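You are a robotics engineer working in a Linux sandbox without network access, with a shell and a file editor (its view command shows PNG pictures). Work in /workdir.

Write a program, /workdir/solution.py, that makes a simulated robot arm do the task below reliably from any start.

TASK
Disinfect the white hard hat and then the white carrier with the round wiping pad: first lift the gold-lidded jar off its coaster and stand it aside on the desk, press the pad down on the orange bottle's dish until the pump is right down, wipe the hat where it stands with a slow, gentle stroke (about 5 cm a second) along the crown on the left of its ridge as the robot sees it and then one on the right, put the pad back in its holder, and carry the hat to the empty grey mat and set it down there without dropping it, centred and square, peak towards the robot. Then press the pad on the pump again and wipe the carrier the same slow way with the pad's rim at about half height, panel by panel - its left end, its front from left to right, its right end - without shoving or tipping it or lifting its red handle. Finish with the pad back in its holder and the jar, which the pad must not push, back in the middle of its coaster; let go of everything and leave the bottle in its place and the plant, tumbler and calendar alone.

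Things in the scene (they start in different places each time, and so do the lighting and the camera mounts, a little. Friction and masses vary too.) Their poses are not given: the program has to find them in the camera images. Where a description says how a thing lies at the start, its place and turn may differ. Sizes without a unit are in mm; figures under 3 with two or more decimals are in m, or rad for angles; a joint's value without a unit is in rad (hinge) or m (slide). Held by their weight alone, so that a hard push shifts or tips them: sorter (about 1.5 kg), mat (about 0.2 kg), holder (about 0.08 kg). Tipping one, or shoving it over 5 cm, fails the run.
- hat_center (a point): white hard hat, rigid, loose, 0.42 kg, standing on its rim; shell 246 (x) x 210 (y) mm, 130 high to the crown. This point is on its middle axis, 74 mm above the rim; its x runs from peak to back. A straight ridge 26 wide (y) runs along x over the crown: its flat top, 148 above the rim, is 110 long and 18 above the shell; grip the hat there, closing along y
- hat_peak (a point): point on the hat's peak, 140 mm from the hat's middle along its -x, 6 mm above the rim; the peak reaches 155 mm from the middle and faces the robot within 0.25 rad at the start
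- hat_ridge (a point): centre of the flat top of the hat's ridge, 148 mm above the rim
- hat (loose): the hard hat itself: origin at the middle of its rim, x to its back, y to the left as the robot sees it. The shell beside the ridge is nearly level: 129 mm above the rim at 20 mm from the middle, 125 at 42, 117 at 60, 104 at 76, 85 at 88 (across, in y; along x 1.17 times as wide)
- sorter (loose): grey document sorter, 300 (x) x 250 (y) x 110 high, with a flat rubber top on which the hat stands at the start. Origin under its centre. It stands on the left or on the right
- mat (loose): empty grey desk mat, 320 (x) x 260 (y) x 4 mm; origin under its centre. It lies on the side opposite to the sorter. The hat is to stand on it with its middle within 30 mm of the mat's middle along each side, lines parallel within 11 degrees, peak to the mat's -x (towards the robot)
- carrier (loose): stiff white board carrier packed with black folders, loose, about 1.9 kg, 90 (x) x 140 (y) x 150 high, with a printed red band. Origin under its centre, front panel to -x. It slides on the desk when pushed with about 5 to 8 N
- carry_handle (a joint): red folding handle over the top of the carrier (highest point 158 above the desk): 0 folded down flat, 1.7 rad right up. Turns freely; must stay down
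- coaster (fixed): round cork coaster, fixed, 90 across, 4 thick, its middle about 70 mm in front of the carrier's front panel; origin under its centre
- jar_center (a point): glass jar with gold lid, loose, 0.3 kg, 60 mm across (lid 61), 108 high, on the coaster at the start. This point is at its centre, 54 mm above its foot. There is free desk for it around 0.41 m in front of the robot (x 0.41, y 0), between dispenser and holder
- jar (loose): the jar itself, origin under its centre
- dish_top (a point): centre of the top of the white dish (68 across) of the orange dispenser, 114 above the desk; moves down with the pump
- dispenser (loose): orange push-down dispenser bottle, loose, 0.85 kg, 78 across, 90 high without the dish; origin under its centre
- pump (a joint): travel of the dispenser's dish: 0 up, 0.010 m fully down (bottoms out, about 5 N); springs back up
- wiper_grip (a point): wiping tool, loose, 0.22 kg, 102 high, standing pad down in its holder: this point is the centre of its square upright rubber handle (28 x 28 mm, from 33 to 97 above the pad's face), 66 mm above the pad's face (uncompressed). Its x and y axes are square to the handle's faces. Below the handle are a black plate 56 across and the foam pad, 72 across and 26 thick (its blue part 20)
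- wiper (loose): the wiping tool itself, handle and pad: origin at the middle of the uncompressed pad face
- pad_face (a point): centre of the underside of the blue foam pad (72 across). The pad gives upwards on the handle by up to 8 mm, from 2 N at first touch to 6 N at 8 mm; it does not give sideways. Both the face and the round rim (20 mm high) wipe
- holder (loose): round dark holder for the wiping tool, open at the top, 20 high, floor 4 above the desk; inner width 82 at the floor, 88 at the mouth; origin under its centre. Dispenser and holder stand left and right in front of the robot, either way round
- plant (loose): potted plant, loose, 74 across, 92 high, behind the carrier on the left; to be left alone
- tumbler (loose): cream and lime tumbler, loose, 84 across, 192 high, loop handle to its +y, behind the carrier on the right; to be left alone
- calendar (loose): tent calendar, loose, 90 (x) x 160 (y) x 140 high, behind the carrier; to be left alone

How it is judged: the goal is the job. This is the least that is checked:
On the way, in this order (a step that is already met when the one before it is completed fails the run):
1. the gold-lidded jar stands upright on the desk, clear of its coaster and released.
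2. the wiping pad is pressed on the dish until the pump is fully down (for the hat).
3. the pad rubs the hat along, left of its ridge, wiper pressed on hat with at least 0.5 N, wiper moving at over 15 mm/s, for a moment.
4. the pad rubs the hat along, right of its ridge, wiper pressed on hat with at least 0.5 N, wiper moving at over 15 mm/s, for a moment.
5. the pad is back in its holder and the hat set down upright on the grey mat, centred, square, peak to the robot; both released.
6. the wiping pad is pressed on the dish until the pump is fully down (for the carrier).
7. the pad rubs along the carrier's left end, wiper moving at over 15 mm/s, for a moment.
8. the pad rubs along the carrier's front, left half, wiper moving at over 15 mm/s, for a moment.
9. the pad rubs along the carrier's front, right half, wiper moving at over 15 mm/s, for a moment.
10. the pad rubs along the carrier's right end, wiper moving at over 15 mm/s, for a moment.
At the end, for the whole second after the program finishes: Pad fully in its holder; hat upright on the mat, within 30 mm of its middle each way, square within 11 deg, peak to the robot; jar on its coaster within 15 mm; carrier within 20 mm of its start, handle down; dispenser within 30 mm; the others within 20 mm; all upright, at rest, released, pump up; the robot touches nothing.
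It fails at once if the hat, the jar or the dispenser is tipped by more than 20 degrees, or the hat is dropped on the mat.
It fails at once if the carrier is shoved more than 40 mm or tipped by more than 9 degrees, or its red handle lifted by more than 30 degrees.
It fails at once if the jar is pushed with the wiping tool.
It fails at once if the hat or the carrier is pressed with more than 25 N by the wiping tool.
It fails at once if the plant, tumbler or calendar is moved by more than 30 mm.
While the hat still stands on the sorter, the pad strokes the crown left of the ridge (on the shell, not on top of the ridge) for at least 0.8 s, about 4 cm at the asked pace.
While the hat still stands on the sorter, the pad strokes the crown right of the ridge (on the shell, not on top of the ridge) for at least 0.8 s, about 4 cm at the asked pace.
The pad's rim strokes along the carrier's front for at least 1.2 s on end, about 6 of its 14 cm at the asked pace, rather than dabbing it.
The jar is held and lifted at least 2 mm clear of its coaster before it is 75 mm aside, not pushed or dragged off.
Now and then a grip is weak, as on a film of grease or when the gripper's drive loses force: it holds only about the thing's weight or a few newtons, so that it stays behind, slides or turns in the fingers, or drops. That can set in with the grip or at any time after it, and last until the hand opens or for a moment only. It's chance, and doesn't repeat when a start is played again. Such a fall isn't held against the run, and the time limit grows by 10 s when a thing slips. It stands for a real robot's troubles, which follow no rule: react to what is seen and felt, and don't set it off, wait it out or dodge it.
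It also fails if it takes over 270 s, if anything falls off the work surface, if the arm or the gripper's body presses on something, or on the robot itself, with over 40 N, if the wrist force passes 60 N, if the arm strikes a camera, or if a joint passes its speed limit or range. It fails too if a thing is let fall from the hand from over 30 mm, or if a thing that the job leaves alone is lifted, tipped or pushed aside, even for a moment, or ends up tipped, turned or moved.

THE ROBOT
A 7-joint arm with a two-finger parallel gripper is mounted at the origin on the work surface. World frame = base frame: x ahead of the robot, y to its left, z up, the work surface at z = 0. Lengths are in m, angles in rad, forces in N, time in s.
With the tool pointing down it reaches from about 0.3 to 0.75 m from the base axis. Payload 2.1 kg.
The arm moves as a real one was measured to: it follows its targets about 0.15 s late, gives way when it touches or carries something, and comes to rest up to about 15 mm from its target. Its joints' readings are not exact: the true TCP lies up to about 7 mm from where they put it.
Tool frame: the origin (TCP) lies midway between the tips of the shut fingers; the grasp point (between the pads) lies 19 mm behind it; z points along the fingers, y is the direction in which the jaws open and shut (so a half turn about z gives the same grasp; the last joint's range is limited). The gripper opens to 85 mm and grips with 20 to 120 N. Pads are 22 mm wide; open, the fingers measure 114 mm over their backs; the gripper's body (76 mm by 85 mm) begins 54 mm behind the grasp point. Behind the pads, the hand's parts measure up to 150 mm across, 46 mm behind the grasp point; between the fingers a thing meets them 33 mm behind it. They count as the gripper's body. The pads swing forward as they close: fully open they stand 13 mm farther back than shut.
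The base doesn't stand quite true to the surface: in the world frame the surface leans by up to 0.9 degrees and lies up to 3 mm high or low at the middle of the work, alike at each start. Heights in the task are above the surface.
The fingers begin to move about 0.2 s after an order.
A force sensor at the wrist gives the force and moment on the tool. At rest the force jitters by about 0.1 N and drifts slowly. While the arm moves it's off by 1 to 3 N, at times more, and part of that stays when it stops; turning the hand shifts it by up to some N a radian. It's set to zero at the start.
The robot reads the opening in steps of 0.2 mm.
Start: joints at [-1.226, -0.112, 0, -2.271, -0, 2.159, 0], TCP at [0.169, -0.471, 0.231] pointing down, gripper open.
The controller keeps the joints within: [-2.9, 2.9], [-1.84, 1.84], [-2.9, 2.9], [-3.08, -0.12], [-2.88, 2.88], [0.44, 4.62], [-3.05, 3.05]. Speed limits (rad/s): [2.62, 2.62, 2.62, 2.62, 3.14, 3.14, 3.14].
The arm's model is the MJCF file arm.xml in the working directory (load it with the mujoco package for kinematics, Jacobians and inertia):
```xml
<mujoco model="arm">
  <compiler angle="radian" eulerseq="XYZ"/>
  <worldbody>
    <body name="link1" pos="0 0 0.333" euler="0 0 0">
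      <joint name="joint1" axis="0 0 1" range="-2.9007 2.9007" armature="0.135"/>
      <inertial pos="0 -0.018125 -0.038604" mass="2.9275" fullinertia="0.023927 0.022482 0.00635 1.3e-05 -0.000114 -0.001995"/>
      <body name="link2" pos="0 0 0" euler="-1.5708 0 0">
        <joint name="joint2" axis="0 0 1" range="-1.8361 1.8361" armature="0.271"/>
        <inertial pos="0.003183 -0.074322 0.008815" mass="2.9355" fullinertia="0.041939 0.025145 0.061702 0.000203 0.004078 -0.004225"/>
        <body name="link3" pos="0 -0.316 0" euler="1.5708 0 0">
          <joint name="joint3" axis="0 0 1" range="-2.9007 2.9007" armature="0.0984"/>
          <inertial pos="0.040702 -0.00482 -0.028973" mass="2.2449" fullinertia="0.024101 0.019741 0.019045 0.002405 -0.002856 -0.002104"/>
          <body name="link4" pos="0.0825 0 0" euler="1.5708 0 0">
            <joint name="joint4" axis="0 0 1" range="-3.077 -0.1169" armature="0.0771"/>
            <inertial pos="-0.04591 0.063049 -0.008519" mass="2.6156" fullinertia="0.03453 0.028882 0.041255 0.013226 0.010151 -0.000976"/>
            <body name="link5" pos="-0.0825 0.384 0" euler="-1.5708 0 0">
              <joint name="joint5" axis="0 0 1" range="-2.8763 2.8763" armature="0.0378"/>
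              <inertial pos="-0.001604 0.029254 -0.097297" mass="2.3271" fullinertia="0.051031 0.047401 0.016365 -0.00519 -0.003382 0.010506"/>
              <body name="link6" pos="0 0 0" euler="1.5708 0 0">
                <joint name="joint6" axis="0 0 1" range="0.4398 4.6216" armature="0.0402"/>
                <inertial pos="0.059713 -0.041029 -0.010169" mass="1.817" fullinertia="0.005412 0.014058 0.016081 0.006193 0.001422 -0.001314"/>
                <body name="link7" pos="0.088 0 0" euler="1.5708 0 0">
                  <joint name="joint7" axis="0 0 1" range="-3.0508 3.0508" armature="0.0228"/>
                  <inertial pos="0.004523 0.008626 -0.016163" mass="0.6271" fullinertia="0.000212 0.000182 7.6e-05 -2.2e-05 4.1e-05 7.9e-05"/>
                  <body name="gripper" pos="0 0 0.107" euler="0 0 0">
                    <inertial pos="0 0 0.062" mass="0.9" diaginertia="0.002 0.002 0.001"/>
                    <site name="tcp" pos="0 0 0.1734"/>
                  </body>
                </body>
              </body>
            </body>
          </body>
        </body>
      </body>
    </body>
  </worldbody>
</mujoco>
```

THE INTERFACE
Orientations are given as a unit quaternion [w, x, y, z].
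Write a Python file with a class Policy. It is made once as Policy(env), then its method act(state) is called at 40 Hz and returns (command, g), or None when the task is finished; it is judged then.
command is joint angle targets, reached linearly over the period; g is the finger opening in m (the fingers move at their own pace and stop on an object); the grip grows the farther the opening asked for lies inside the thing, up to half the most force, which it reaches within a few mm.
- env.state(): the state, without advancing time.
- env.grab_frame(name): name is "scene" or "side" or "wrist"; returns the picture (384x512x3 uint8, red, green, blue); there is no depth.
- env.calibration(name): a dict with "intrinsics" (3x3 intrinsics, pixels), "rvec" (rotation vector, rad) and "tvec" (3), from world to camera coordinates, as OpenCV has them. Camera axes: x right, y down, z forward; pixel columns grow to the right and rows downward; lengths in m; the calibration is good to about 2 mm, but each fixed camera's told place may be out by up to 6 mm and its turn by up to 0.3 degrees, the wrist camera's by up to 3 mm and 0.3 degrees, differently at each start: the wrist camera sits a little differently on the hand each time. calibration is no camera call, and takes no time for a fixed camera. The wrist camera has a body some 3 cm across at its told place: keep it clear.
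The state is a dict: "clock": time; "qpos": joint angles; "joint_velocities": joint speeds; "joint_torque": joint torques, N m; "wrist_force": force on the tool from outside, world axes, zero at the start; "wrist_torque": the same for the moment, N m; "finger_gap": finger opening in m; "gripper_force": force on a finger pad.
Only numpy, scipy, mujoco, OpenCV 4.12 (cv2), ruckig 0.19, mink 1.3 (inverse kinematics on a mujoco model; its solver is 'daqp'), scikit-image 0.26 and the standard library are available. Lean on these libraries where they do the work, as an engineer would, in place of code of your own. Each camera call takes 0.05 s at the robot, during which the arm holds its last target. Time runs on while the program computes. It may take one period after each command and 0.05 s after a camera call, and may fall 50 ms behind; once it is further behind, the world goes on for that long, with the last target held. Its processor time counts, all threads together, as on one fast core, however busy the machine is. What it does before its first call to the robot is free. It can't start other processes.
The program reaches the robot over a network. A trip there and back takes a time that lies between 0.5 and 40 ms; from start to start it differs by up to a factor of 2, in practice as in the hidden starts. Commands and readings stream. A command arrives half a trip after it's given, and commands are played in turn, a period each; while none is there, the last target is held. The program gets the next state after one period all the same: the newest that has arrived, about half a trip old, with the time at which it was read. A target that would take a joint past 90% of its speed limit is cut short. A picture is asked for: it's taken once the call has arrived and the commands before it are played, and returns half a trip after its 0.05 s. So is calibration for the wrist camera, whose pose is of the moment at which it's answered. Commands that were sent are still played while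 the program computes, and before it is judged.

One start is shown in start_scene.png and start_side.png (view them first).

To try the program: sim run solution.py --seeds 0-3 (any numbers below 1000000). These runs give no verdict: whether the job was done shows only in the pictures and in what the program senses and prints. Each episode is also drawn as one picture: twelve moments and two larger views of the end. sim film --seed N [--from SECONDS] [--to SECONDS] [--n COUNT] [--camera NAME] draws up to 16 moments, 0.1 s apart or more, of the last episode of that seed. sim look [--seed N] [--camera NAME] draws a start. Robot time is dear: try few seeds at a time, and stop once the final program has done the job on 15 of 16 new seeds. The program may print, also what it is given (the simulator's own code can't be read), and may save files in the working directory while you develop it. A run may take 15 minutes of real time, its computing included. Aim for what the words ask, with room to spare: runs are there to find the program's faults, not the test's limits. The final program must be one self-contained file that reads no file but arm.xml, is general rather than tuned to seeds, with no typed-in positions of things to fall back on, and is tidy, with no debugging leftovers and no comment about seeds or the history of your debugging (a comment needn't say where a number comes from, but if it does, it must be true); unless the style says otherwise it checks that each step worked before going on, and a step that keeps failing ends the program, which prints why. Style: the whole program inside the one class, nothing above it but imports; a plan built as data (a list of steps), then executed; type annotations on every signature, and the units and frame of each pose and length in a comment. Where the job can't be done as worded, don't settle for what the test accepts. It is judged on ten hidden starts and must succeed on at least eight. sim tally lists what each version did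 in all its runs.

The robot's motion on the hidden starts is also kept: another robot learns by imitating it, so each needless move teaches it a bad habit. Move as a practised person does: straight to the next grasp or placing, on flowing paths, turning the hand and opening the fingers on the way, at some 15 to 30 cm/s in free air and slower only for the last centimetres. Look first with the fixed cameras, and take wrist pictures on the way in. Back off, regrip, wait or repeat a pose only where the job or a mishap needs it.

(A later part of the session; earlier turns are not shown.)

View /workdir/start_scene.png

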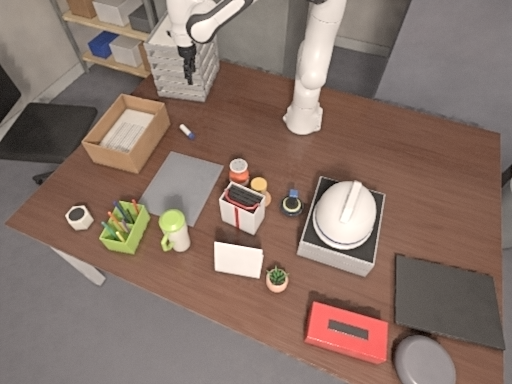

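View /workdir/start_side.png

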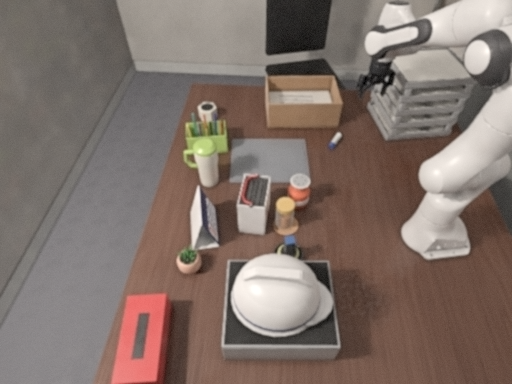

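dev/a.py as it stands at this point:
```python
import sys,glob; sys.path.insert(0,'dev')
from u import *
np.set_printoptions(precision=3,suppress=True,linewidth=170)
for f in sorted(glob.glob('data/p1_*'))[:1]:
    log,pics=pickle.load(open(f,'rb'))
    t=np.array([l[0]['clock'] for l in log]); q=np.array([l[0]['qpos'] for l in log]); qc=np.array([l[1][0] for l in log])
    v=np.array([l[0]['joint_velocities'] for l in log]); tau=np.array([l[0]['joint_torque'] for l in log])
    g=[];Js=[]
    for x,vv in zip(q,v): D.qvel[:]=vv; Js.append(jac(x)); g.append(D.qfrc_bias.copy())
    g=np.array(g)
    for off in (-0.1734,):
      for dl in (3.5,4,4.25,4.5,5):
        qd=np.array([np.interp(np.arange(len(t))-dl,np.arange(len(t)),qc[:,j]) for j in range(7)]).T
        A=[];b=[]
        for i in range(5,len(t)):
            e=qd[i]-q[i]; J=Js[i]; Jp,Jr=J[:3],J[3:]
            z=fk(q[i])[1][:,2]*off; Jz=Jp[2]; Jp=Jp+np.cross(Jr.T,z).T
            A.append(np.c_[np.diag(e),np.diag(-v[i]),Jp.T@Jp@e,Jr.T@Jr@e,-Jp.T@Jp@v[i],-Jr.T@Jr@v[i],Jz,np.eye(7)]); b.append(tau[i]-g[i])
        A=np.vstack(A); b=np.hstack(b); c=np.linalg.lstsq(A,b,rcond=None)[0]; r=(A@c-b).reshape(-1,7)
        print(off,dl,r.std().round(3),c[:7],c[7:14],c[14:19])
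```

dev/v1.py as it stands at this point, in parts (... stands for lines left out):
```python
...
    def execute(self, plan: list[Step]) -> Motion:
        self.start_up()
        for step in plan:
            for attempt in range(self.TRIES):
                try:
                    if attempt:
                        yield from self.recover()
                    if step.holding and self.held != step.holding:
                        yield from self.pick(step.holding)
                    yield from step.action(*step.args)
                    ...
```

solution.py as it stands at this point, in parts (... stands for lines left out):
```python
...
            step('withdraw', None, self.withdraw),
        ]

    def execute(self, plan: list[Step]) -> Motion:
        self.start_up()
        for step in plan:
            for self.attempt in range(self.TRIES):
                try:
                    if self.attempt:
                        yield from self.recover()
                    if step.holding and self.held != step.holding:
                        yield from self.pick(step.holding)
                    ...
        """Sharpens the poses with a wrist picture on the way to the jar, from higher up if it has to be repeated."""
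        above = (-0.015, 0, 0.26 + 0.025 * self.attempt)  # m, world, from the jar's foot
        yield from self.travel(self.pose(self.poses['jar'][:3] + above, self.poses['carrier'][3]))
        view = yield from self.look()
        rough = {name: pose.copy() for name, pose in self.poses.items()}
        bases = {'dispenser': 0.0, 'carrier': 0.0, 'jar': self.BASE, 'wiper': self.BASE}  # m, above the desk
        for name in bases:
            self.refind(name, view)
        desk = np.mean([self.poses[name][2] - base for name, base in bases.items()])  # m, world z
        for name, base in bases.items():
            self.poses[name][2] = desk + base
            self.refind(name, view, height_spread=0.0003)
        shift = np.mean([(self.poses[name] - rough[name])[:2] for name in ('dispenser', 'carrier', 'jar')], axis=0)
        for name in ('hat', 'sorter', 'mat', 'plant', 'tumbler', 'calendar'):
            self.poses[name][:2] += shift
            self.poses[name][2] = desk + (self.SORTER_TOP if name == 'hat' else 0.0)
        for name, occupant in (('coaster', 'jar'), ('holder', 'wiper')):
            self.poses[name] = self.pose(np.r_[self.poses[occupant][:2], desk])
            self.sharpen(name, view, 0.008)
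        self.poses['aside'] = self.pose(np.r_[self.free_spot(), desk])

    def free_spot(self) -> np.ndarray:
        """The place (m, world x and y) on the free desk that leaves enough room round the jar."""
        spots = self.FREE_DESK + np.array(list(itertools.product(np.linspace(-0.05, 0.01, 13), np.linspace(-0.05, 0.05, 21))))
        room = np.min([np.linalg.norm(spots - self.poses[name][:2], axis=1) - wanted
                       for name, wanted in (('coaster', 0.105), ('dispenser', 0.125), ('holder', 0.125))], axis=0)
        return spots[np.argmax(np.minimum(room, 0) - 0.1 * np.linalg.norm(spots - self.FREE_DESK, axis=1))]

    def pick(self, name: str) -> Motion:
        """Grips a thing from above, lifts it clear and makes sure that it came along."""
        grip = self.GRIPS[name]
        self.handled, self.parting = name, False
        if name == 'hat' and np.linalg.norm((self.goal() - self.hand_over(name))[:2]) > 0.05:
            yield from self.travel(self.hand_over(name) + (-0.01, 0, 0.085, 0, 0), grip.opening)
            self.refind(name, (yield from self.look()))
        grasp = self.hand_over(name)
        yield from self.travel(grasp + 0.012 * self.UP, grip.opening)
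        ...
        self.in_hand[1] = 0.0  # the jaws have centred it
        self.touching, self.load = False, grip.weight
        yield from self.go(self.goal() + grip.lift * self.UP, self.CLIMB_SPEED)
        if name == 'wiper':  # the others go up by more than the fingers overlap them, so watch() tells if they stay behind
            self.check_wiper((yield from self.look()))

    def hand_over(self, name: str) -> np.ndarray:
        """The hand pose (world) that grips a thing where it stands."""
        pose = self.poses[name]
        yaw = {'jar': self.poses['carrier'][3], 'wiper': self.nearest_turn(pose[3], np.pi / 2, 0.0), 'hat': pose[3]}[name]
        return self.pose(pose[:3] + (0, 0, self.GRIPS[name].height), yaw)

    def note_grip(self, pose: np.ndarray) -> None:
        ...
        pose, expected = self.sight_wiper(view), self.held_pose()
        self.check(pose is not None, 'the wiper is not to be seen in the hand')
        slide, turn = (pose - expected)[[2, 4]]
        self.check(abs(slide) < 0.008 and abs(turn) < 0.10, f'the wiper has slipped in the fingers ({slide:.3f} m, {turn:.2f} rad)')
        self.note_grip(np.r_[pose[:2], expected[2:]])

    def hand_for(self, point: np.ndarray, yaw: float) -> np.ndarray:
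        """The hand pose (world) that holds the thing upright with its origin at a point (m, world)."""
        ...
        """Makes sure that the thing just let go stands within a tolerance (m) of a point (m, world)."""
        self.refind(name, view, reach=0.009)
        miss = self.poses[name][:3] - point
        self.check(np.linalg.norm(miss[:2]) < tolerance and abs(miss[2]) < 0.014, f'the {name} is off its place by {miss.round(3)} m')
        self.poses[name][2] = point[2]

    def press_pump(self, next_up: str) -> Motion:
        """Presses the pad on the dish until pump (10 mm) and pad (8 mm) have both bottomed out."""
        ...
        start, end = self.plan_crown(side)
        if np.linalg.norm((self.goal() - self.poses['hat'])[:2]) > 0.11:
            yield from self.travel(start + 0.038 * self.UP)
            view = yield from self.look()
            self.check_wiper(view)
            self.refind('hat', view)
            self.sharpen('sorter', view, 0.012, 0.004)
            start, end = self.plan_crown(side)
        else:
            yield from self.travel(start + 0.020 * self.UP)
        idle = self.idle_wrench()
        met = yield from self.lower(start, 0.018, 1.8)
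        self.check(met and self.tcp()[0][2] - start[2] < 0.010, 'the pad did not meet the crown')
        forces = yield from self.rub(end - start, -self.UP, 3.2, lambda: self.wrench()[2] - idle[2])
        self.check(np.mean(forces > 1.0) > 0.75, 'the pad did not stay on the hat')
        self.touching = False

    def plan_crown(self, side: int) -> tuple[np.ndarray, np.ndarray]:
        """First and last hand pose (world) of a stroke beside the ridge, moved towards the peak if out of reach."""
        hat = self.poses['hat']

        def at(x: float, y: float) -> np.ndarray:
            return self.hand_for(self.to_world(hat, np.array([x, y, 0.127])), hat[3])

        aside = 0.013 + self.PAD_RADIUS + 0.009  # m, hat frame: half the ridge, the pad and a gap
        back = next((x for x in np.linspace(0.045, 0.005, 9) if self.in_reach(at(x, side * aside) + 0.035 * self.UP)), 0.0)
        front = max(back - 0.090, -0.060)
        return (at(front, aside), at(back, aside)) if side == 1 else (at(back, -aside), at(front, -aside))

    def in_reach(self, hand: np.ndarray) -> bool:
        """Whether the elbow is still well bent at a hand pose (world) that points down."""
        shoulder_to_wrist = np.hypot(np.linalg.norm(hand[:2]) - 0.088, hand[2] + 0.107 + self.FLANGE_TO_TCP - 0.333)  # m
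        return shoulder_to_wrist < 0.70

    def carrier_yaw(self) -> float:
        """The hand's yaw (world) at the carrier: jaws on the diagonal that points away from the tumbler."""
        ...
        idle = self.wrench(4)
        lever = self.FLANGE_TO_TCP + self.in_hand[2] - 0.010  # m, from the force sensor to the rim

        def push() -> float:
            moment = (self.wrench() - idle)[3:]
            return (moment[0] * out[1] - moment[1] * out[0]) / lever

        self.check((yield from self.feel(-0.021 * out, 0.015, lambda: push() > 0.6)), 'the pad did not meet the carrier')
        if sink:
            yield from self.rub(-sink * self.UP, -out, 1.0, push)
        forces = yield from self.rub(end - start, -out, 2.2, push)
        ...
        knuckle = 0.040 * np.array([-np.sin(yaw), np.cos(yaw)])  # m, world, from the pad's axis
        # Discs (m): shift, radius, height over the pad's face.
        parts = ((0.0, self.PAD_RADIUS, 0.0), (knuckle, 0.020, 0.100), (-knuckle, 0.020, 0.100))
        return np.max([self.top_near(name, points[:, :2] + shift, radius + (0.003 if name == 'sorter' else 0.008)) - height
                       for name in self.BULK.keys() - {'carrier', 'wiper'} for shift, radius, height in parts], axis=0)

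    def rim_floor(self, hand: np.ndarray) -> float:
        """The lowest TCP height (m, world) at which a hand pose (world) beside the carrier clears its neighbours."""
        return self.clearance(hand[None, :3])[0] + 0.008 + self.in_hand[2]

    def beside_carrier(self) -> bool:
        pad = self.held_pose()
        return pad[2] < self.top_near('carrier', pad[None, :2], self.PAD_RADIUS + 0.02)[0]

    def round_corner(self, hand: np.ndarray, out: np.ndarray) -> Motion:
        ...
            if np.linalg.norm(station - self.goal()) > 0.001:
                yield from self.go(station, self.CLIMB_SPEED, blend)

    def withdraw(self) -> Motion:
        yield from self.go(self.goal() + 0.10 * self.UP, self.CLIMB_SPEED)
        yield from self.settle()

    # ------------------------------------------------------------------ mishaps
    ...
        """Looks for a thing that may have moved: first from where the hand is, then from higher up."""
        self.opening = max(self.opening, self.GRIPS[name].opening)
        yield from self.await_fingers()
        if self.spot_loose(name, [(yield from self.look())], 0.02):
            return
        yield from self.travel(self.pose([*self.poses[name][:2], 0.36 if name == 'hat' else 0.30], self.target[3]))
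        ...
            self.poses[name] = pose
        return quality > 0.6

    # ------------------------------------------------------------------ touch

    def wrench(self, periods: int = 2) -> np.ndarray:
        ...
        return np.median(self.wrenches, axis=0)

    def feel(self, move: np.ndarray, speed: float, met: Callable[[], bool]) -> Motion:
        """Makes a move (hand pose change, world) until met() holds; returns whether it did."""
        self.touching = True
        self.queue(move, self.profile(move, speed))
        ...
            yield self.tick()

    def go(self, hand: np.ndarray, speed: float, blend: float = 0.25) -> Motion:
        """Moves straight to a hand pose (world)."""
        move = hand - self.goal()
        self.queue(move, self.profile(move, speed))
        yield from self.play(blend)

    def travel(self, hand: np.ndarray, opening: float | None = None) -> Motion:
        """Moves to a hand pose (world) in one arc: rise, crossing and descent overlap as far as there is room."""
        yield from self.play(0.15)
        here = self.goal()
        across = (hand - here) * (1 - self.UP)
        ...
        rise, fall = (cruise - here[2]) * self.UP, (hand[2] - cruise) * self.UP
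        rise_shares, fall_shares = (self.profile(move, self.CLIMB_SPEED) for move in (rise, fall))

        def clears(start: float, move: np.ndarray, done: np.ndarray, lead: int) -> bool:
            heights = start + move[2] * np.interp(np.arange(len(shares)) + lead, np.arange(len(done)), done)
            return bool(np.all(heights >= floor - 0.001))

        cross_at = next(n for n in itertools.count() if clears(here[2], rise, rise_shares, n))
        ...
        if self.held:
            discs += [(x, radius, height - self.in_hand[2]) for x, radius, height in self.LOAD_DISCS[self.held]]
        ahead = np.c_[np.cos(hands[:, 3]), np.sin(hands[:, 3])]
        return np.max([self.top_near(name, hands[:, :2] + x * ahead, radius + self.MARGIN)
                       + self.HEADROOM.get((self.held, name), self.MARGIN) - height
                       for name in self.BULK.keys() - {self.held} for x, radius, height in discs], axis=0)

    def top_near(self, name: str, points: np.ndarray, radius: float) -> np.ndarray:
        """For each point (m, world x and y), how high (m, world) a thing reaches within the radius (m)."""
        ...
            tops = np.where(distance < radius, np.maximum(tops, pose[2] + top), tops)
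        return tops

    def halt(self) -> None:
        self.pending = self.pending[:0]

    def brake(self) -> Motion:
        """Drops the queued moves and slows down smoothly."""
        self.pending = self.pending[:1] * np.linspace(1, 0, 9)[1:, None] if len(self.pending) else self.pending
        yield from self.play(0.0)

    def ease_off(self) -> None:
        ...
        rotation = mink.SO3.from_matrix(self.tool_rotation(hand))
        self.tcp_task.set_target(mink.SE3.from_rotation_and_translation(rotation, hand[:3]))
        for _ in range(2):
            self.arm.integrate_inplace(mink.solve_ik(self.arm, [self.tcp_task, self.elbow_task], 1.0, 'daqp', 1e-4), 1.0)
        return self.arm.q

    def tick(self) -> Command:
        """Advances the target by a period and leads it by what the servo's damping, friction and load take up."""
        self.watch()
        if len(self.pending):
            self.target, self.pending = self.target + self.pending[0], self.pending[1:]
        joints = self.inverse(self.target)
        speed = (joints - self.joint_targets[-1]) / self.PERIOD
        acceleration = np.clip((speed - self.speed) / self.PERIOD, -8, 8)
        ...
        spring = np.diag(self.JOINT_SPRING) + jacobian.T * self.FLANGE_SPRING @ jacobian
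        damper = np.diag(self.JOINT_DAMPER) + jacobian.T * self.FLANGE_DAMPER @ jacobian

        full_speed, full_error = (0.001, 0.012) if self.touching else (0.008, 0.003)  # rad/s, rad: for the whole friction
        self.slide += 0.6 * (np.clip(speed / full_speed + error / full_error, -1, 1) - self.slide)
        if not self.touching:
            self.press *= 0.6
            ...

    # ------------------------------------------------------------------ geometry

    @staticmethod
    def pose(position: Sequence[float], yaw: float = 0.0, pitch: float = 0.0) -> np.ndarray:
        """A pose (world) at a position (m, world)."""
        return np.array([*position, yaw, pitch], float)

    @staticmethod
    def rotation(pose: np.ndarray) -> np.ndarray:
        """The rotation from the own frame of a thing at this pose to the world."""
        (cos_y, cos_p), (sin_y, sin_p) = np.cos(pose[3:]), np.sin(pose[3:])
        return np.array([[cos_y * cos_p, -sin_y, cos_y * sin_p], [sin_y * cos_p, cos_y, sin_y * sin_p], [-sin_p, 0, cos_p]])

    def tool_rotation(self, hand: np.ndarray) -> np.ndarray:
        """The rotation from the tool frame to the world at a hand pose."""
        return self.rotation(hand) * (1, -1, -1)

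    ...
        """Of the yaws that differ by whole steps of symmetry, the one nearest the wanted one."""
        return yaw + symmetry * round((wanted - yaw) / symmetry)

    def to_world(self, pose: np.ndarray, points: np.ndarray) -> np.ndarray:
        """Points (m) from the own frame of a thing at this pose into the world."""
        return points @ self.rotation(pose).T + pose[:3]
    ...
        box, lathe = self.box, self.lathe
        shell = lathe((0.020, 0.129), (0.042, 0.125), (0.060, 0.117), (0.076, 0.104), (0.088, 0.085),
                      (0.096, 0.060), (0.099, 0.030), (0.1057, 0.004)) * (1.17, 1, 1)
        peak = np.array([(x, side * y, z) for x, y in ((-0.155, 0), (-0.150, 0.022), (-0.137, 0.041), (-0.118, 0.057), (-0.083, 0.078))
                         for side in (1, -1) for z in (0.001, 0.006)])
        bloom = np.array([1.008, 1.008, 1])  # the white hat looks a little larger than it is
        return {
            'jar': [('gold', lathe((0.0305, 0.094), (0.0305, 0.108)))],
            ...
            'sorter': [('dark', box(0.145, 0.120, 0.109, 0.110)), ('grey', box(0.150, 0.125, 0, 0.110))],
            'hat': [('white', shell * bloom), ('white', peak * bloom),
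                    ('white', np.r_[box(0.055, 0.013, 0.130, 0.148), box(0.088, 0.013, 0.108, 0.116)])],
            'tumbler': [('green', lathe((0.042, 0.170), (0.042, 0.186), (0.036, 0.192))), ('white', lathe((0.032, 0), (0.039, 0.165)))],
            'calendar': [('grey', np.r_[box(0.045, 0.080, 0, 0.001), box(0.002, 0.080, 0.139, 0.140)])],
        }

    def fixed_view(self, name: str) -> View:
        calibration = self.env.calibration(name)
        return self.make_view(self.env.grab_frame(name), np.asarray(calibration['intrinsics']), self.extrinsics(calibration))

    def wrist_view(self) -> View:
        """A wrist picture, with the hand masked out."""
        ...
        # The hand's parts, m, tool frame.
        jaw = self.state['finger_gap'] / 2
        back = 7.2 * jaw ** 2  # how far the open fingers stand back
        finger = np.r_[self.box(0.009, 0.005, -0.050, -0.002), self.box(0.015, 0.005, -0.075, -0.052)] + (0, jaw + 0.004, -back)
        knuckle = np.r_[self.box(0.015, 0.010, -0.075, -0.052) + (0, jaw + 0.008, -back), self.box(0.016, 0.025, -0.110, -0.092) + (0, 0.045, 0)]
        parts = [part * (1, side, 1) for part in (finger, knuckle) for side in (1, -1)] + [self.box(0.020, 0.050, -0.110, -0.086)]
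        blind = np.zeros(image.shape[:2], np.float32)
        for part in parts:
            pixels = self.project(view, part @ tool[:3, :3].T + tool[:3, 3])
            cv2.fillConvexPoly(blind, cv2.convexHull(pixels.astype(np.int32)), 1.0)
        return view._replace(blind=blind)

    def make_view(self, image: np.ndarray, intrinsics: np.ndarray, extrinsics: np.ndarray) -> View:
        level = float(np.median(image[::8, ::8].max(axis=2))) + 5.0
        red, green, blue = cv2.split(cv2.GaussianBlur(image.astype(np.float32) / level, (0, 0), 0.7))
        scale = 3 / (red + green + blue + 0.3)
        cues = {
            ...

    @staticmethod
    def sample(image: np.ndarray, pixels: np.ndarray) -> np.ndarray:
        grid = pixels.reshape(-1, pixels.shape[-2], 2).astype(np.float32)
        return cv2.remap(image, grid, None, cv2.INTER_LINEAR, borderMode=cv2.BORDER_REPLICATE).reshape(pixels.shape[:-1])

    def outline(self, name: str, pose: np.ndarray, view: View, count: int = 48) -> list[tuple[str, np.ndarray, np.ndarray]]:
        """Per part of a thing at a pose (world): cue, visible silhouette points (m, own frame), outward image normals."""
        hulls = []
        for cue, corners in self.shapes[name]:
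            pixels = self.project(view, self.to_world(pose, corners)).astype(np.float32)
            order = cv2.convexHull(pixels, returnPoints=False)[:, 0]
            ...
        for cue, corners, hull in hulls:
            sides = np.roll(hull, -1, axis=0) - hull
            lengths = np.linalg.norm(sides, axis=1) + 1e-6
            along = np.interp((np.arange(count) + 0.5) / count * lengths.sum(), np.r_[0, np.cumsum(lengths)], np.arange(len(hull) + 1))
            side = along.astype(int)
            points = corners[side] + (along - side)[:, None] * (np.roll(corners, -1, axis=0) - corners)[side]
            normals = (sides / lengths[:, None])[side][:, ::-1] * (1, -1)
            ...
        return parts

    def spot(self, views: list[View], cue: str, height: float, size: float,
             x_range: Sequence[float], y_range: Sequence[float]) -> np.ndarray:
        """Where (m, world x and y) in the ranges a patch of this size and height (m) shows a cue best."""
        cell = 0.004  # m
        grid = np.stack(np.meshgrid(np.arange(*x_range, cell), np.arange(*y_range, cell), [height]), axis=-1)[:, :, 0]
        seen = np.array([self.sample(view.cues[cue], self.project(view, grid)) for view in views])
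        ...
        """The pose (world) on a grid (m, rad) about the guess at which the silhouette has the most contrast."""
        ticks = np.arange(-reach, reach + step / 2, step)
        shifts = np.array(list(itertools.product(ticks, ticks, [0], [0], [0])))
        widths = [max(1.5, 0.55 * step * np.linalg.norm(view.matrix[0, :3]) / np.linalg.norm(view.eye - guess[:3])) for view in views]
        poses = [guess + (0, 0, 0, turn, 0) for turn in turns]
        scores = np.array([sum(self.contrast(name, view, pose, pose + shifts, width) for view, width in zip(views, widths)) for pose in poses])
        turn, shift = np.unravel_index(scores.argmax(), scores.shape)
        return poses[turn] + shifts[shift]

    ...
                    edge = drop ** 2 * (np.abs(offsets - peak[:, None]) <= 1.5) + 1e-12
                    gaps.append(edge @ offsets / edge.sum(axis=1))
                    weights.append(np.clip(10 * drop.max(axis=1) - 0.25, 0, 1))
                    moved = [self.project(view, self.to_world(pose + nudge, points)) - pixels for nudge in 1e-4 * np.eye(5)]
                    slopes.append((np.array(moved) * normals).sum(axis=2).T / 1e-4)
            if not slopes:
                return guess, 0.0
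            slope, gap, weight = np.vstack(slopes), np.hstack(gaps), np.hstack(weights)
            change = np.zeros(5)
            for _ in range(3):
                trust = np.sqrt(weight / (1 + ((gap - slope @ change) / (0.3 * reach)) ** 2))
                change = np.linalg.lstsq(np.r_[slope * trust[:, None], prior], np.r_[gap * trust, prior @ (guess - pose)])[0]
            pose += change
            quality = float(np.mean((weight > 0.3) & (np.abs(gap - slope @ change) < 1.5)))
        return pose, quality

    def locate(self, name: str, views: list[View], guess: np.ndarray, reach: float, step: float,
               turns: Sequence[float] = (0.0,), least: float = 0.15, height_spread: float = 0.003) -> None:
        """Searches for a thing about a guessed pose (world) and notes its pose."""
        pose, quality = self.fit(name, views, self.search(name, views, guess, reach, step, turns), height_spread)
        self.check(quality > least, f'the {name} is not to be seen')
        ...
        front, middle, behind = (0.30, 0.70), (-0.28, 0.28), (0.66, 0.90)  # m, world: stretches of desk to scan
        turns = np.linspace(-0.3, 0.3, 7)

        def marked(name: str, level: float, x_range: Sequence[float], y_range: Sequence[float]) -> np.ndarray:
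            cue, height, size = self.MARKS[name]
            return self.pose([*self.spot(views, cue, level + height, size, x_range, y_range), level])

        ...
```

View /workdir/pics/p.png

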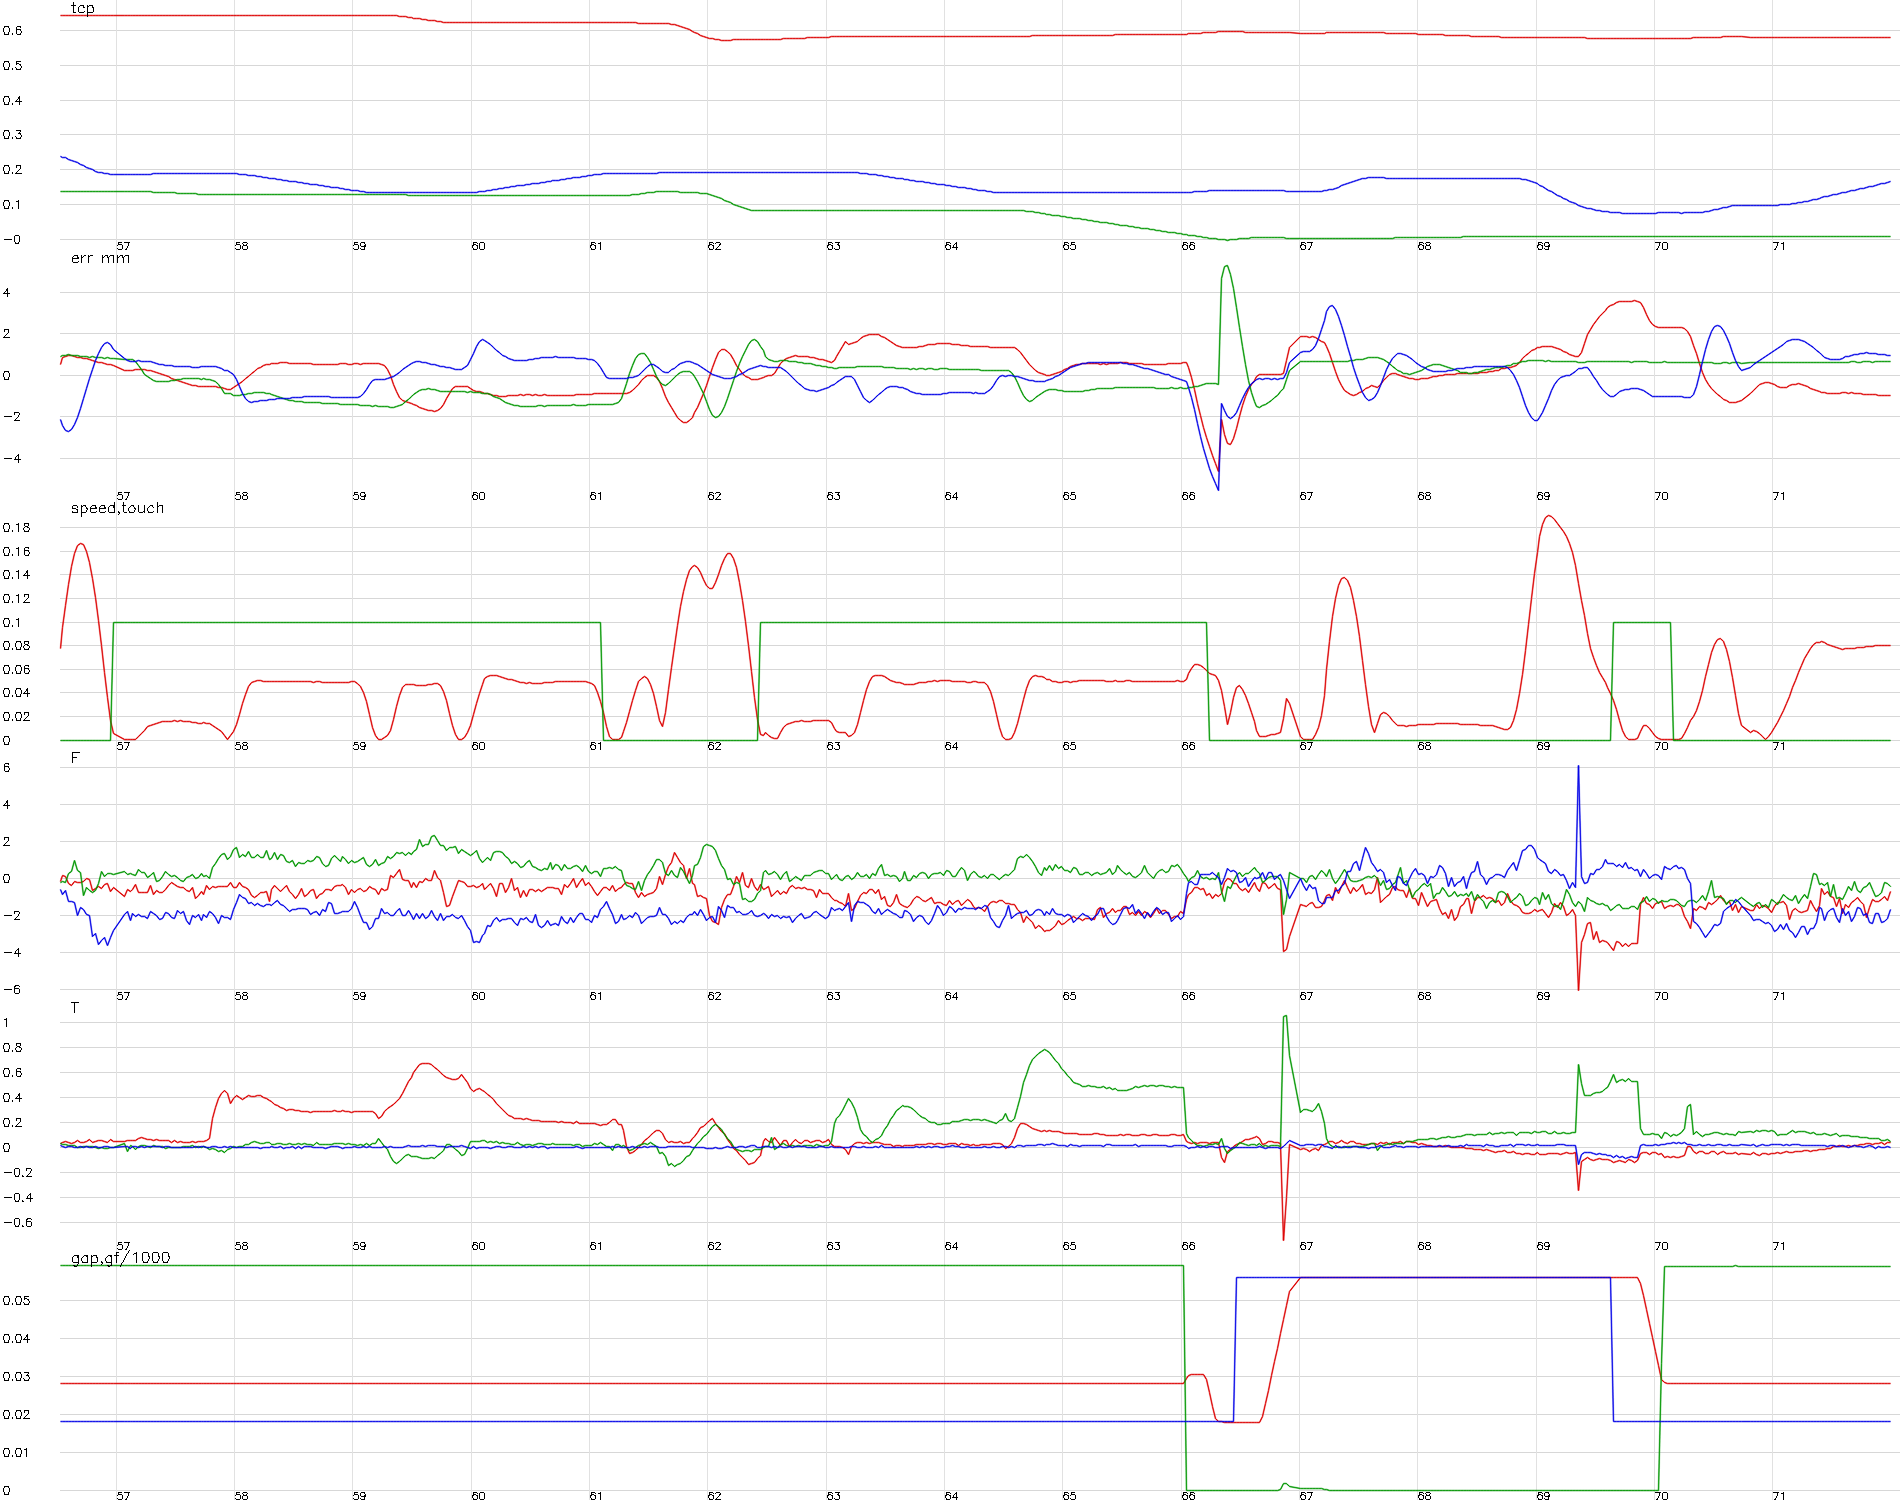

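```bash
cd /workdir && python - <<'E'
s=open('solution.py').read()
def rep(a,b):
    global s
    assert s.count(a)==1,(s.count(a),a)
    s=s.replace(a,b)
rep("""            for self.attempt in range(self.TRIES):
                try:
                    if self.attempt:
""","""            for attempt in range(self.TRIES):
                self.attempt = attempt
                try:
                    if attempt:
""")
rep('''    def execute(self, plan: list[Step]) -> Motion:
''','''    def execute(self, plan: list[Step]) -> Motion:
        """Runs the steps in turn, recovering from mishaps; a step that keeps failing ends the program."""
''')
rep("""        yaw = {'jar': self.poses['carrier'][3], 'wiper': self.nearest_turn(pose[3], np.pi / 2, 0.0), 'hat': pose[3]}[name]
""","""        yaw = self.poses['carrier'][3] if name == 'jar' else pose[3]
        if name == 'wiper':  # its handle is square, so take the nearest of the four grips
            yaw += np.pi / 2 * round((self.goal()[3] - yaw) / (np.pi / 2))
""")
a=s.index("    @staticmethod\n    def nearest_turn"); b=s.index("    def to_world")
s=s[:a]+s[b:]
a=s.index("        if self.spot_loose(name, [(yield from self.look())], 0.02):"); b=s.index("    # ------------------------------------------------------------------ touch")
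s=s[:a]+'''        view = yield from self.look()
        if self.spot_near(name, view) or self.spot_far(name, view):
            return
        height = (0.36 if name == 'hat' else 0.30) + 0.02 * (self.attempt - 1)  # m, world z
        yield from self.travel(self.pose([*self.poses[name][:2], height], self.target[3]))
        self.check(self.spot_far(name, (yield from self.look())), f'the {name} is not to be found standing upright')

    def spot_near(self, name: str, view: View) -> bool:
        """Looks for a thing where it was last known to stand; returns whether it was found."""
        turns = np.linspace(-0.75, 0.75, 11) if name == 'wiper' else (0.0,)
        return self.adopt(name, view, [self.search(name, [view], self.poses[name], 0.02, 0.002, turns)])

    def spot_far(self, name: str, view: View) -> bool:
        """Looks for a dropped thing all round, on the desk and on the sorter; returns whether it was found."""
        cue, height, size = self.MARKS[name]
        last, guesses = self.poses[name], []
        x_range, y_range = last[:2, None] + (-0.20, 0.20)  # m, world
        reach = 0.06 if name == 'hat' else 0.02            # m
        turns = (0.0,) if name == 'jar' else np.linspace(-0.75, 0.75, 11)
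        for level in (self.poses['holder'][2] + self.BASE / 2, self.poses['sorter'][2] + self.SORTER_TOP):
            guess = self.pose([*self.spot([view], cue, level + height, size, x_range, y_range), level], last[3])
            guesses.append(self.search(name, [view], guess, reach, reach / 10, turns))
        return self.adopt(name, view, guesses)

    def adopt(self, name: str, view: View, guesses: list[np.ndarray]) -> bool:
        """Notes the guessed pose (world) that fits the picture best, if it fits well; returns whether it does."""
        pose, quality = max((self.fit(name, [view], guess, 0.003) for guess in guesses), key=lambda find: find[1])
        if quality > 0.6:
            self.poses[name] = pose
        return quality > 0.6

'''+s[b:]
rep("""        spots = self.FREE_DESK + np.array(list(itertools.product(np.linspace(-0.05, 0.01, 13), np.linspace(-0.05, 0.05, 21))))
""","""        shifts = itertools.product(np.linspace(-0.05, 0.01, 13), np.linspace(-0.05, 0.05, 21))
        spots = self.FREE_DESK + np.array(list(shifts))
""")
rep("""        if name == 'wiper':  # the others go up by more than the fingers overlap them, so watch() tells if they stay behind
""","""        # The others go up by more than the fingers overlap them, so watch() tells if they stay behind.
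        if name == 'wiper':
""")
rep("""        self.check(abs(slide) < 0.008 and abs(turn) < 0.10, f'the wiper has slipped in the fingers ({slide:.3f} m, {turn:.2f} rad)')
""","""        self.check(abs(slide) < 0.008 and abs(turn) < 0.10,
                   f'the wiper has slipped in the fingers ({slide:.3f} m, {turn:.2f} rad)')
""")
rep("""        self.check(np.linalg.norm(miss[:2]) < tolerance and abs(miss[2]) < 0.014, f'the {name} is off its place by {miss.round(3)} m')
""","""        self.check(np.linalg.norm(miss[:2]) < tolerance and abs(miss[2]) < 0.014,
                   f'the {name} is off its place by {miss.round(3)} m')
""")
rep("""        back = next((x for x in np.linspace(0.045, 0.005, 9) if self.in_reach(at(x, side * aside) + 0.035 * self.UP)), 0.0)
""","""        ends = np.linspace(0.045, 0.005, 9)      # m, hat frame x
        back = next((x for x in ends if self.in_reach(at(x, side * aside) + 0.035 * self.UP)), 0.0)
""")
rep("""        shoulder_to_wrist = np.hypot(np.linalg.norm(hand[:2]) - 0.088, hand[2] + 0.107 + self.FLANGE_TO_TCP - 0.333)  # m
        return shoulder_to_wrist < 0.70
""","""        # From the shoulder to the wrist (m), with the link lengths of arm.xml.
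        out, up = np.linalg.norm(hand[:2]) - 0.088, hand[2] + self.FLANGE_TO_TCP + 0.107 - 0.333
        return np.hypot(out, up) < 0.70
""")
rep("""        self.check((yield from self.feel(-0.021 * out, 0.015, lambda: push() > 0.6)), 'the pad did not meet the carrier')
""","""        met = yield from self.feel(-0.021 * out, 0.015, lambda: push() > 0.6)
        self.check(met, 'the pad did not meet the carrier')
""")
rep("""        def push() -> float:
""",'''        def push() -> float:
            """The panel's force (N) on the rim, from the moment, which is less noisy than the force."""
''')
rep("""        return np.max([self.top_near(name, points[:, :2] + shift, radius + (0.003 if name == 'sorter' else 0.008)) - height
                       for name in self.BULK.keys() - {'carrier', 'wiper'} for shift, radius, height in parts], axis=0)
""","""        gaps = {name: 0.003 if name == 'sorter' else 0.008 for name in self.BULK.keys() - {'carrier', 'wiper'}}  # m
        return np.max([self.top_near(name, points[:, :2] + shift, radius + gap) - height
                       for name, gap in gaps.items() for shift, radius, height in parts], axis=0)
""")
rep('''    def beside_carrier(self) -> bool:
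''','''    def beside_carrier(self) -> bool:
        """Whether the pad is next to one of the carrier's panels."""
''')
rep('''    def withdraw(self) -> Motion:
''','''    def withdraw(self) -> Motion:
        """Lifts the open hand clear of the jar."""
''')
rep('''    def halt(self) -> None:
''','''    def halt(self) -> None:
        """Drops the queued moves at once."""
''')
rep("""        self.pending = self.pending[:1] * np.linspace(1, 0, 9)[1:, None] if len(self.pending) else self.pending
""","""        if len(self.pending):
            self.pending = self.pending[:1] * np.linspace(1, 0, 9)[1:, None]
""")
rep("""        return np.max([self.top_near(name, hands[:, :2] + x * ahead, radius + self.MARGIN)
                       + self.HEADROOM.get((self.held, name), self.MARGIN) - height
                       for name in self.BULK.keys() - {self.held} for x, radius, height in discs], axis=0)
""","""        floors = []
        for name, (x, radius, height) in itertools.product(self.BULK.keys() - {self.held}, discs):
            top = self.top_near(name, hands[:, :2] + x * ahead, radius + self.MARGIN)
            floors.append(top + self.HEADROOM.get((self.held, name), self.MARGIN) - height)
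        return np.max(floors, axis=0)
""")
rep('''        """Moves to a hand pose (world) in one arc: rise, crossing and descent overlap as far as there is room."""
''','''        """Moves to a hand pose (world) in one arc, setting the fingers to an opening (m) on the way.

        Rise, crossing and descent overlap as far as there is room.
        """
''')
rep('''lead: int) -> bool:
''','''lead: int) -> bool:
            """Whether a vertical move from a height (m, world), 'lead' periods ahead of the crossing, stays clear."""
''')
rep('''        """Moves straight to a hand pose (world)."""''','''        """Moves straight to a hand pose (world) at a speed (m/s)."""''')
rep('''        """Makes a move (hand pose change, world) until met() holds; returns whether it did."""''','''        """Makes a move (hand pose change, world) at a speed (m/s) until met() holds; returns whether it did."""''')
rep('''        def at(x: float, y: float) -> np.ndarray:
''','''        def at(x: float, y: float) -> np.ndarray:
            """The hand pose (world) with the pad on the crown at x, y (m, hat frame)."""
''')
rep("""            self.arm.integrate_inplace(mink.solve_ik(self.arm, [self.tcp_task, self.elbow_task], 1.0, 'daqp', 1e-4), 1.0)
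""","""            change = mink.solve_ik(self.arm, [self.tcp_task, self.elbow_task], 1.0, 'daqp', 1e-4)
            self.arm.integrate_inplace(change, 1.0)
""")
rep("""        full_speed, full_error = (0.001, 0.012) if self.touching else (0.008, 0.003)  # rad/s, rad: for the whole friction
""","""        # The speed (rad/s) and the error (rad) at which the whole friction is offset.
        full_speed, full_error = (0.001, 0.012) if self.touching else (0.008, 0.003)
""")
rep("""        return np.array([[cos_y * cos_p, -sin_y, cos_y * sin_p], [sin_y * cos_p, cos_y, sin_y * sin_p], [-sin_p, 0, cos_p]])
""","""        return np.array([[cos_y * cos_p, -sin_y, cos_y * sin_p],
                         [sin_y * cos_p, cos_y, sin_y * sin_p],
                         [-sin_p, 0, cos_p]])
""")
rep("""        peak = np.array([(x, side * y, z) for x, y in ((-0.155, 0), (-0.150, 0.022), (-0.137, 0.041), (-0.118, 0.057), (-0.083, 0.078))
                         for side in (1, -1) for z in (0.001, 0.006)])
""","""        edge = ((-0.155, 0), (-0.150, 0.022), (-0.137, 0.041), (-0.118, 0.057), (-0.083, 0.078))
        peak = np.array([(x, side * y, z) for x, y in edge for side in (1, -1) for z in (0.001, 0.006)])
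""")
rep("""(0.036, 0.192))), ('white', lathe""","""(0.036, 0.192))),
                        ('white', lathe""")
rep("""        calibration = self.env.calibration(name)
        return self.make_view(self.env.grab_frame(name), np.asarray(calibration['intrinsics']), self.extrinsics(calibration))
""",'''        """A picture from a fixed camera."""
        calibration, image = self.env.calibration(name), self.env.grab_frame(name)
        return self.make_view(image, np.asarray(calibration['intrinsics']), self.extrinsics(calibration))
''')
rep("""        finger = np.r_[self.box(0.009, 0.005, -0.050, -0.002), self.box(0.015, 0.005, -0.075, -0.052)] + (0, jaw + 0.004, -back)
        knuckle = np.r_[self.box(0.015, 0.010, -0.075, -0.052) + (0, jaw + 0.008, -back), self.box(0.016, 0.025, -0.110, -0.092) + (0, 0.045, 0)]
        parts = [part * (1, side, 1) for part in (finger, knuckle) for side in (1, -1)] + [self.box(0.020, 0.050, -0.110, -0.086)]
""","""        box = self.box
        finger = np.r_[box(0.009, 0.005, -0.050, -0.002), box(0.015, 0.005, -0.075, -0.052)] + (0, jaw + 0.004, -back)
        knuckle = np.r_[box(0.015, 0.010, -0.075, -0.052) + (0, jaw + 0.008, -back),
                        box(0.016, 0.025, -0.110, -0.092) + (0, 0.045, 0)]
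        palm = box(0.020, 0.050, -0.110, -0.086)
        parts = [palm] + [part * (1, side, 1) for part in (finger, knuckle) for side in (1, -1)]
""")
rep("""extrinsics: np.ndarray) -> View:
""",'''extrinsics: np.ndarray) -> View:
        """Splits a picture into colour cues that depend little on the lighting."""
''')
rep("""        grid = pixels.reshape(-1, pixels.shape[-2], 2).astype(np.float32)
        return cv2.remap(image, grid, None, cv2.INTER_LINEAR, borderMode=cv2.BORDER_REPLICATE).reshape(pixels.shape[:-1])
""",'''        """The image's values at pixels."""
        grid = pixels.reshape(-1, pixels.shape[-2], 2).astype(np.float32)
        values = cv2.remap(image, grid, None, cv2.INTER_LINEAR, borderMode=cv2.BORDER_REPLICATE)
        return values.reshape(pixels.shape[:-1])
''')
rep("""    def outline(self, name: str, pose: np.ndarray, view: View, count: int = 48) -> list[tuple[str, np.ndarray, np.ndarray]]:
        \"\"\"Per part of a thing at a pose (world): cue, visible silhouette points (m, own frame), outward image normals.\"\"\"
""","""    def outline(self, name: str, pose: np.ndarray, view: View,
                count: int = 48) -> list[tuple[str, np.ndarray, np.ndarray]]:
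        \"\"\"Per part of a thing at a pose (world): cue, visible silhouette points (m, own frame), outward normals.\"\"\"
""")
rep("""            along = np.interp((np.arange(count) + 0.5) / count * lengths.sum(), np.r_[0, np.cumsum(lengths)], np.arange(len(hull) + 1))
""","""            stations = (np.arange(count) + 0.5) / count * lengths.sum()
            along = np.interp(stations, np.r_[0, np.cumsum(lengths)], np.arange(len(hull) + 1))
""")
rep("""        widths = [max(1.5, 0.55 * step * np.linalg.norm(view.matrix[0, :3]) / np.linalg.norm(view.eye - guess[:3])) for view in views]
""","""        scales = [np.linalg.norm(view.matrix[0, :3]) / np.linalg.norm(view.eye - guess[:3]) for view in views]  # px/m
""")
rep("""        scores = np.array([sum(self.contrast(name, view, pose, pose + shifts, width) for view, width in zip(views, widths)) for pose in poses])
""","""        scores = np.array([sum(self.contrast(name, view, pose, pose + shifts, max(1.5, 0.55 * step * scale))
                               for view, scale in zip(views, scales)) for pose in poses])
""")
rep("""                    moved = [self.project(view, self.to_world(pose + nudge, points)) - pixels for nudge in 1e-4 * np.eye(5)]
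                    slopes.append((np.array(moved) * normals).sum(axis=2).T / 1e-4)
""","""                    moved = [self.project(view, self.to_world(pose + nudge, points)) for nudge in 1e-4 * np.eye(5)]
                    slopes.append(((np.array(moved) - pixels) * normals).sum(axis=2).T / 1e-4)
""")
rep("""                change = np.linalg.lstsq(np.r_[slope * trust[:, None], prior], np.r_[gap * trust, prior @ (guess - pose)])[0]
""","""                change = np.linalg.lstsq(np.r_[slope * trust[:, None], prior],
                                         np.r_[gap * trust, prior @ (guess - pose)])[0]
""")
rep('''        """Searches for a thing about a guessed pose (world) and notes its pose."""''','''        """Searches on a grid (m, rad) about a guessed pose (world) and notes the thing's pose,
        provided that at least a share of its silhouette fits."""''')
rep('''y_range: Sequence[float]) -> np.ndarray:
            cue, height''','''y_range: Sequence[float]) -> np.ndarray:
            """A rough pose (world) from a thing's colour, given the level it stands on and ranges (m, world)."""
            cue, height''')
open('solution.py','w').write(s)
E
awk 'length>120{print FILENAME":"FNR": "$0}' solution.py; python -m pyflakes solution.py 2>&1 | head; sed -n 50,110p solution.py
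```

```text

    PERIOD = 0.025  # s
    TRIES = 4       # per step
    FIRM = 50.0     # N on a finger pad; a sound grip reads about 60

    # The arm's servo, identified from logged motion: a joint spring and damper plus a
    # Cartesian pair at the flange, behind a dead time and against dry friction.
    JOINT_SPRING = np.array([40.0, 30, 50, 25, 35, 25, 10])      # N m/rad
    JOINT_DAMPER = np.array([4.0, 6, 5, 5, 3, 2, 1])             # N m s/rad
    FLANGE_SPRING = np.array([750.0, 750, 750, 15, 15, 15])      # N/m, N m/rad
    FLANGE_DAMPER = np.array([37.0, 37, 37, 2, 2, 2])            # N s/m, N m s/rad
    FRICTION = np.array([0.83, 1.2, 0.7, 1.0, 0.7, 0.9, 0.5])    # N m
    SAG = 2.8                                                    # N, weight at the flange that it does not offset
    DEAD_TIME = 4                                                # periods
    # True minus read joint angles (rad), from a bundle adjustment of wrist pictures.
    JOINT_OFFSET = np.array([0.0, 0.0, 0.003, 0.0, 0.021, 0.0, -0.036])
    FLANGE_TO_TCP = 0.1734  # m, tool z

    FREE_SPEED = 0.25    # m/s
    CLIMB_SPEED = 0.18   # m/s, up and down
    NEAR_SPEED = 0.06    # m/s, the last centimetres
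    TOUCH_SPEED = 0.02   # m/s, feeling for a surface
    WIPE_SPEED = 0.05    # m/s
    MARGIN = 0.015       # m, kept round everything when travelling
    HEADROOM = {('wiper', 'jar'): 0.035, ('hat', 'sorter'): 0.022}  # m, more of it for a load over a thing
    UP = np.array([0, 0, 1.0, 0, 0])  # pose change of 1 m along world z

    GRIPS = {
        'jar': Grip(0.060, 0.085, 0.076, 0.040, 2.9),
        'wiper': Grip(0.028, 0.056, 0.066, 0.024, 2.2),
        'hat': Grip(0.025, 0.050, 0.132, 0.0, 4.1),
    }
    # What a thing is first spotted by: colour cue, its height (m, own frame) and its size (m).
    MARKS = {
        'jar': ('gold', 0.104, 0.06), 'wiper': ('blue', 0.100, 0.03), 'dispenser': ('orange', 0.060, 0.07),
        'hat': ('white', 0.100, 0.15), 'plant': ('green', 0.075, 0.05),
    }
    # The room things take, as rounded boxes in their own frames (m):
    # (x of the middle, half length, half width, rounding radius, top).
    BULK = {
        'jar': [(0, 0, 0, 0.031, 0.108)],
        'wiper': [(0, 0, 0, 0.020, 0.102), (0, 0, 0, 0.036, 0.033)],
        'holder': [(0, 0, 0, 0.048, 0.020)],
        'dispenser': [(0, 0, 0, 0.039, 0.114)],
        'carrier': [(0, 0.045, 0.070, 0, 0.158)],
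        'sorter': [(0, 0.150, 0.125, 0, 0.110)],
        'hat': [(0, 0.018, 0, 0.105, 0.085), (0, 0.015, 0, 0.088, 0.117), (0, 0.010, 0, 0.060, 0.130),
                (0, 0.075, 0, 0.013, 0.148), (-0.080, 0, 0, 0.075, 0.015)],
        'plant': [(0, 0, 0, 0.039, 0.092)],
        'tumbler': [(0, 0, 0, 0.042, 0.192)],
        'calendar': [(0, 0.025, 0.080, 0, 0.140), (0, 0.045, 0.080, 0, 0.060)],
    }
    # The hand and what it carries, as discs (m): (tool x of the middle, radius, height of the underside).
    # Heights are above the TCP for the hand and above the thing's origin for a load.
    HAND_DISCS = [(0, 0.045, 0.0), (0, 0.070, 0.050), (-0.078, 0.025, 0.120)]
    LOAD_DISCS = {'jar': [(0, 0.031, 0)], 'wiper': [(0, 0.036, 0)], 'hat': [(0, 0.123, 0), (-0.080, 0.075, 0)]}
    PAD_RADIUS = 0.036      # m
    BASE = 0.004            # m, thickness of the coaster, the mat and the holder's floor
    SORTER_TOP = 0.110      # m, sorter frame
    DISH_TOP = 0.114        # m, dispenser frame
    CARRIER_HALF = np.array([0.045, 0.070])  # m, carrier frame x and y
```

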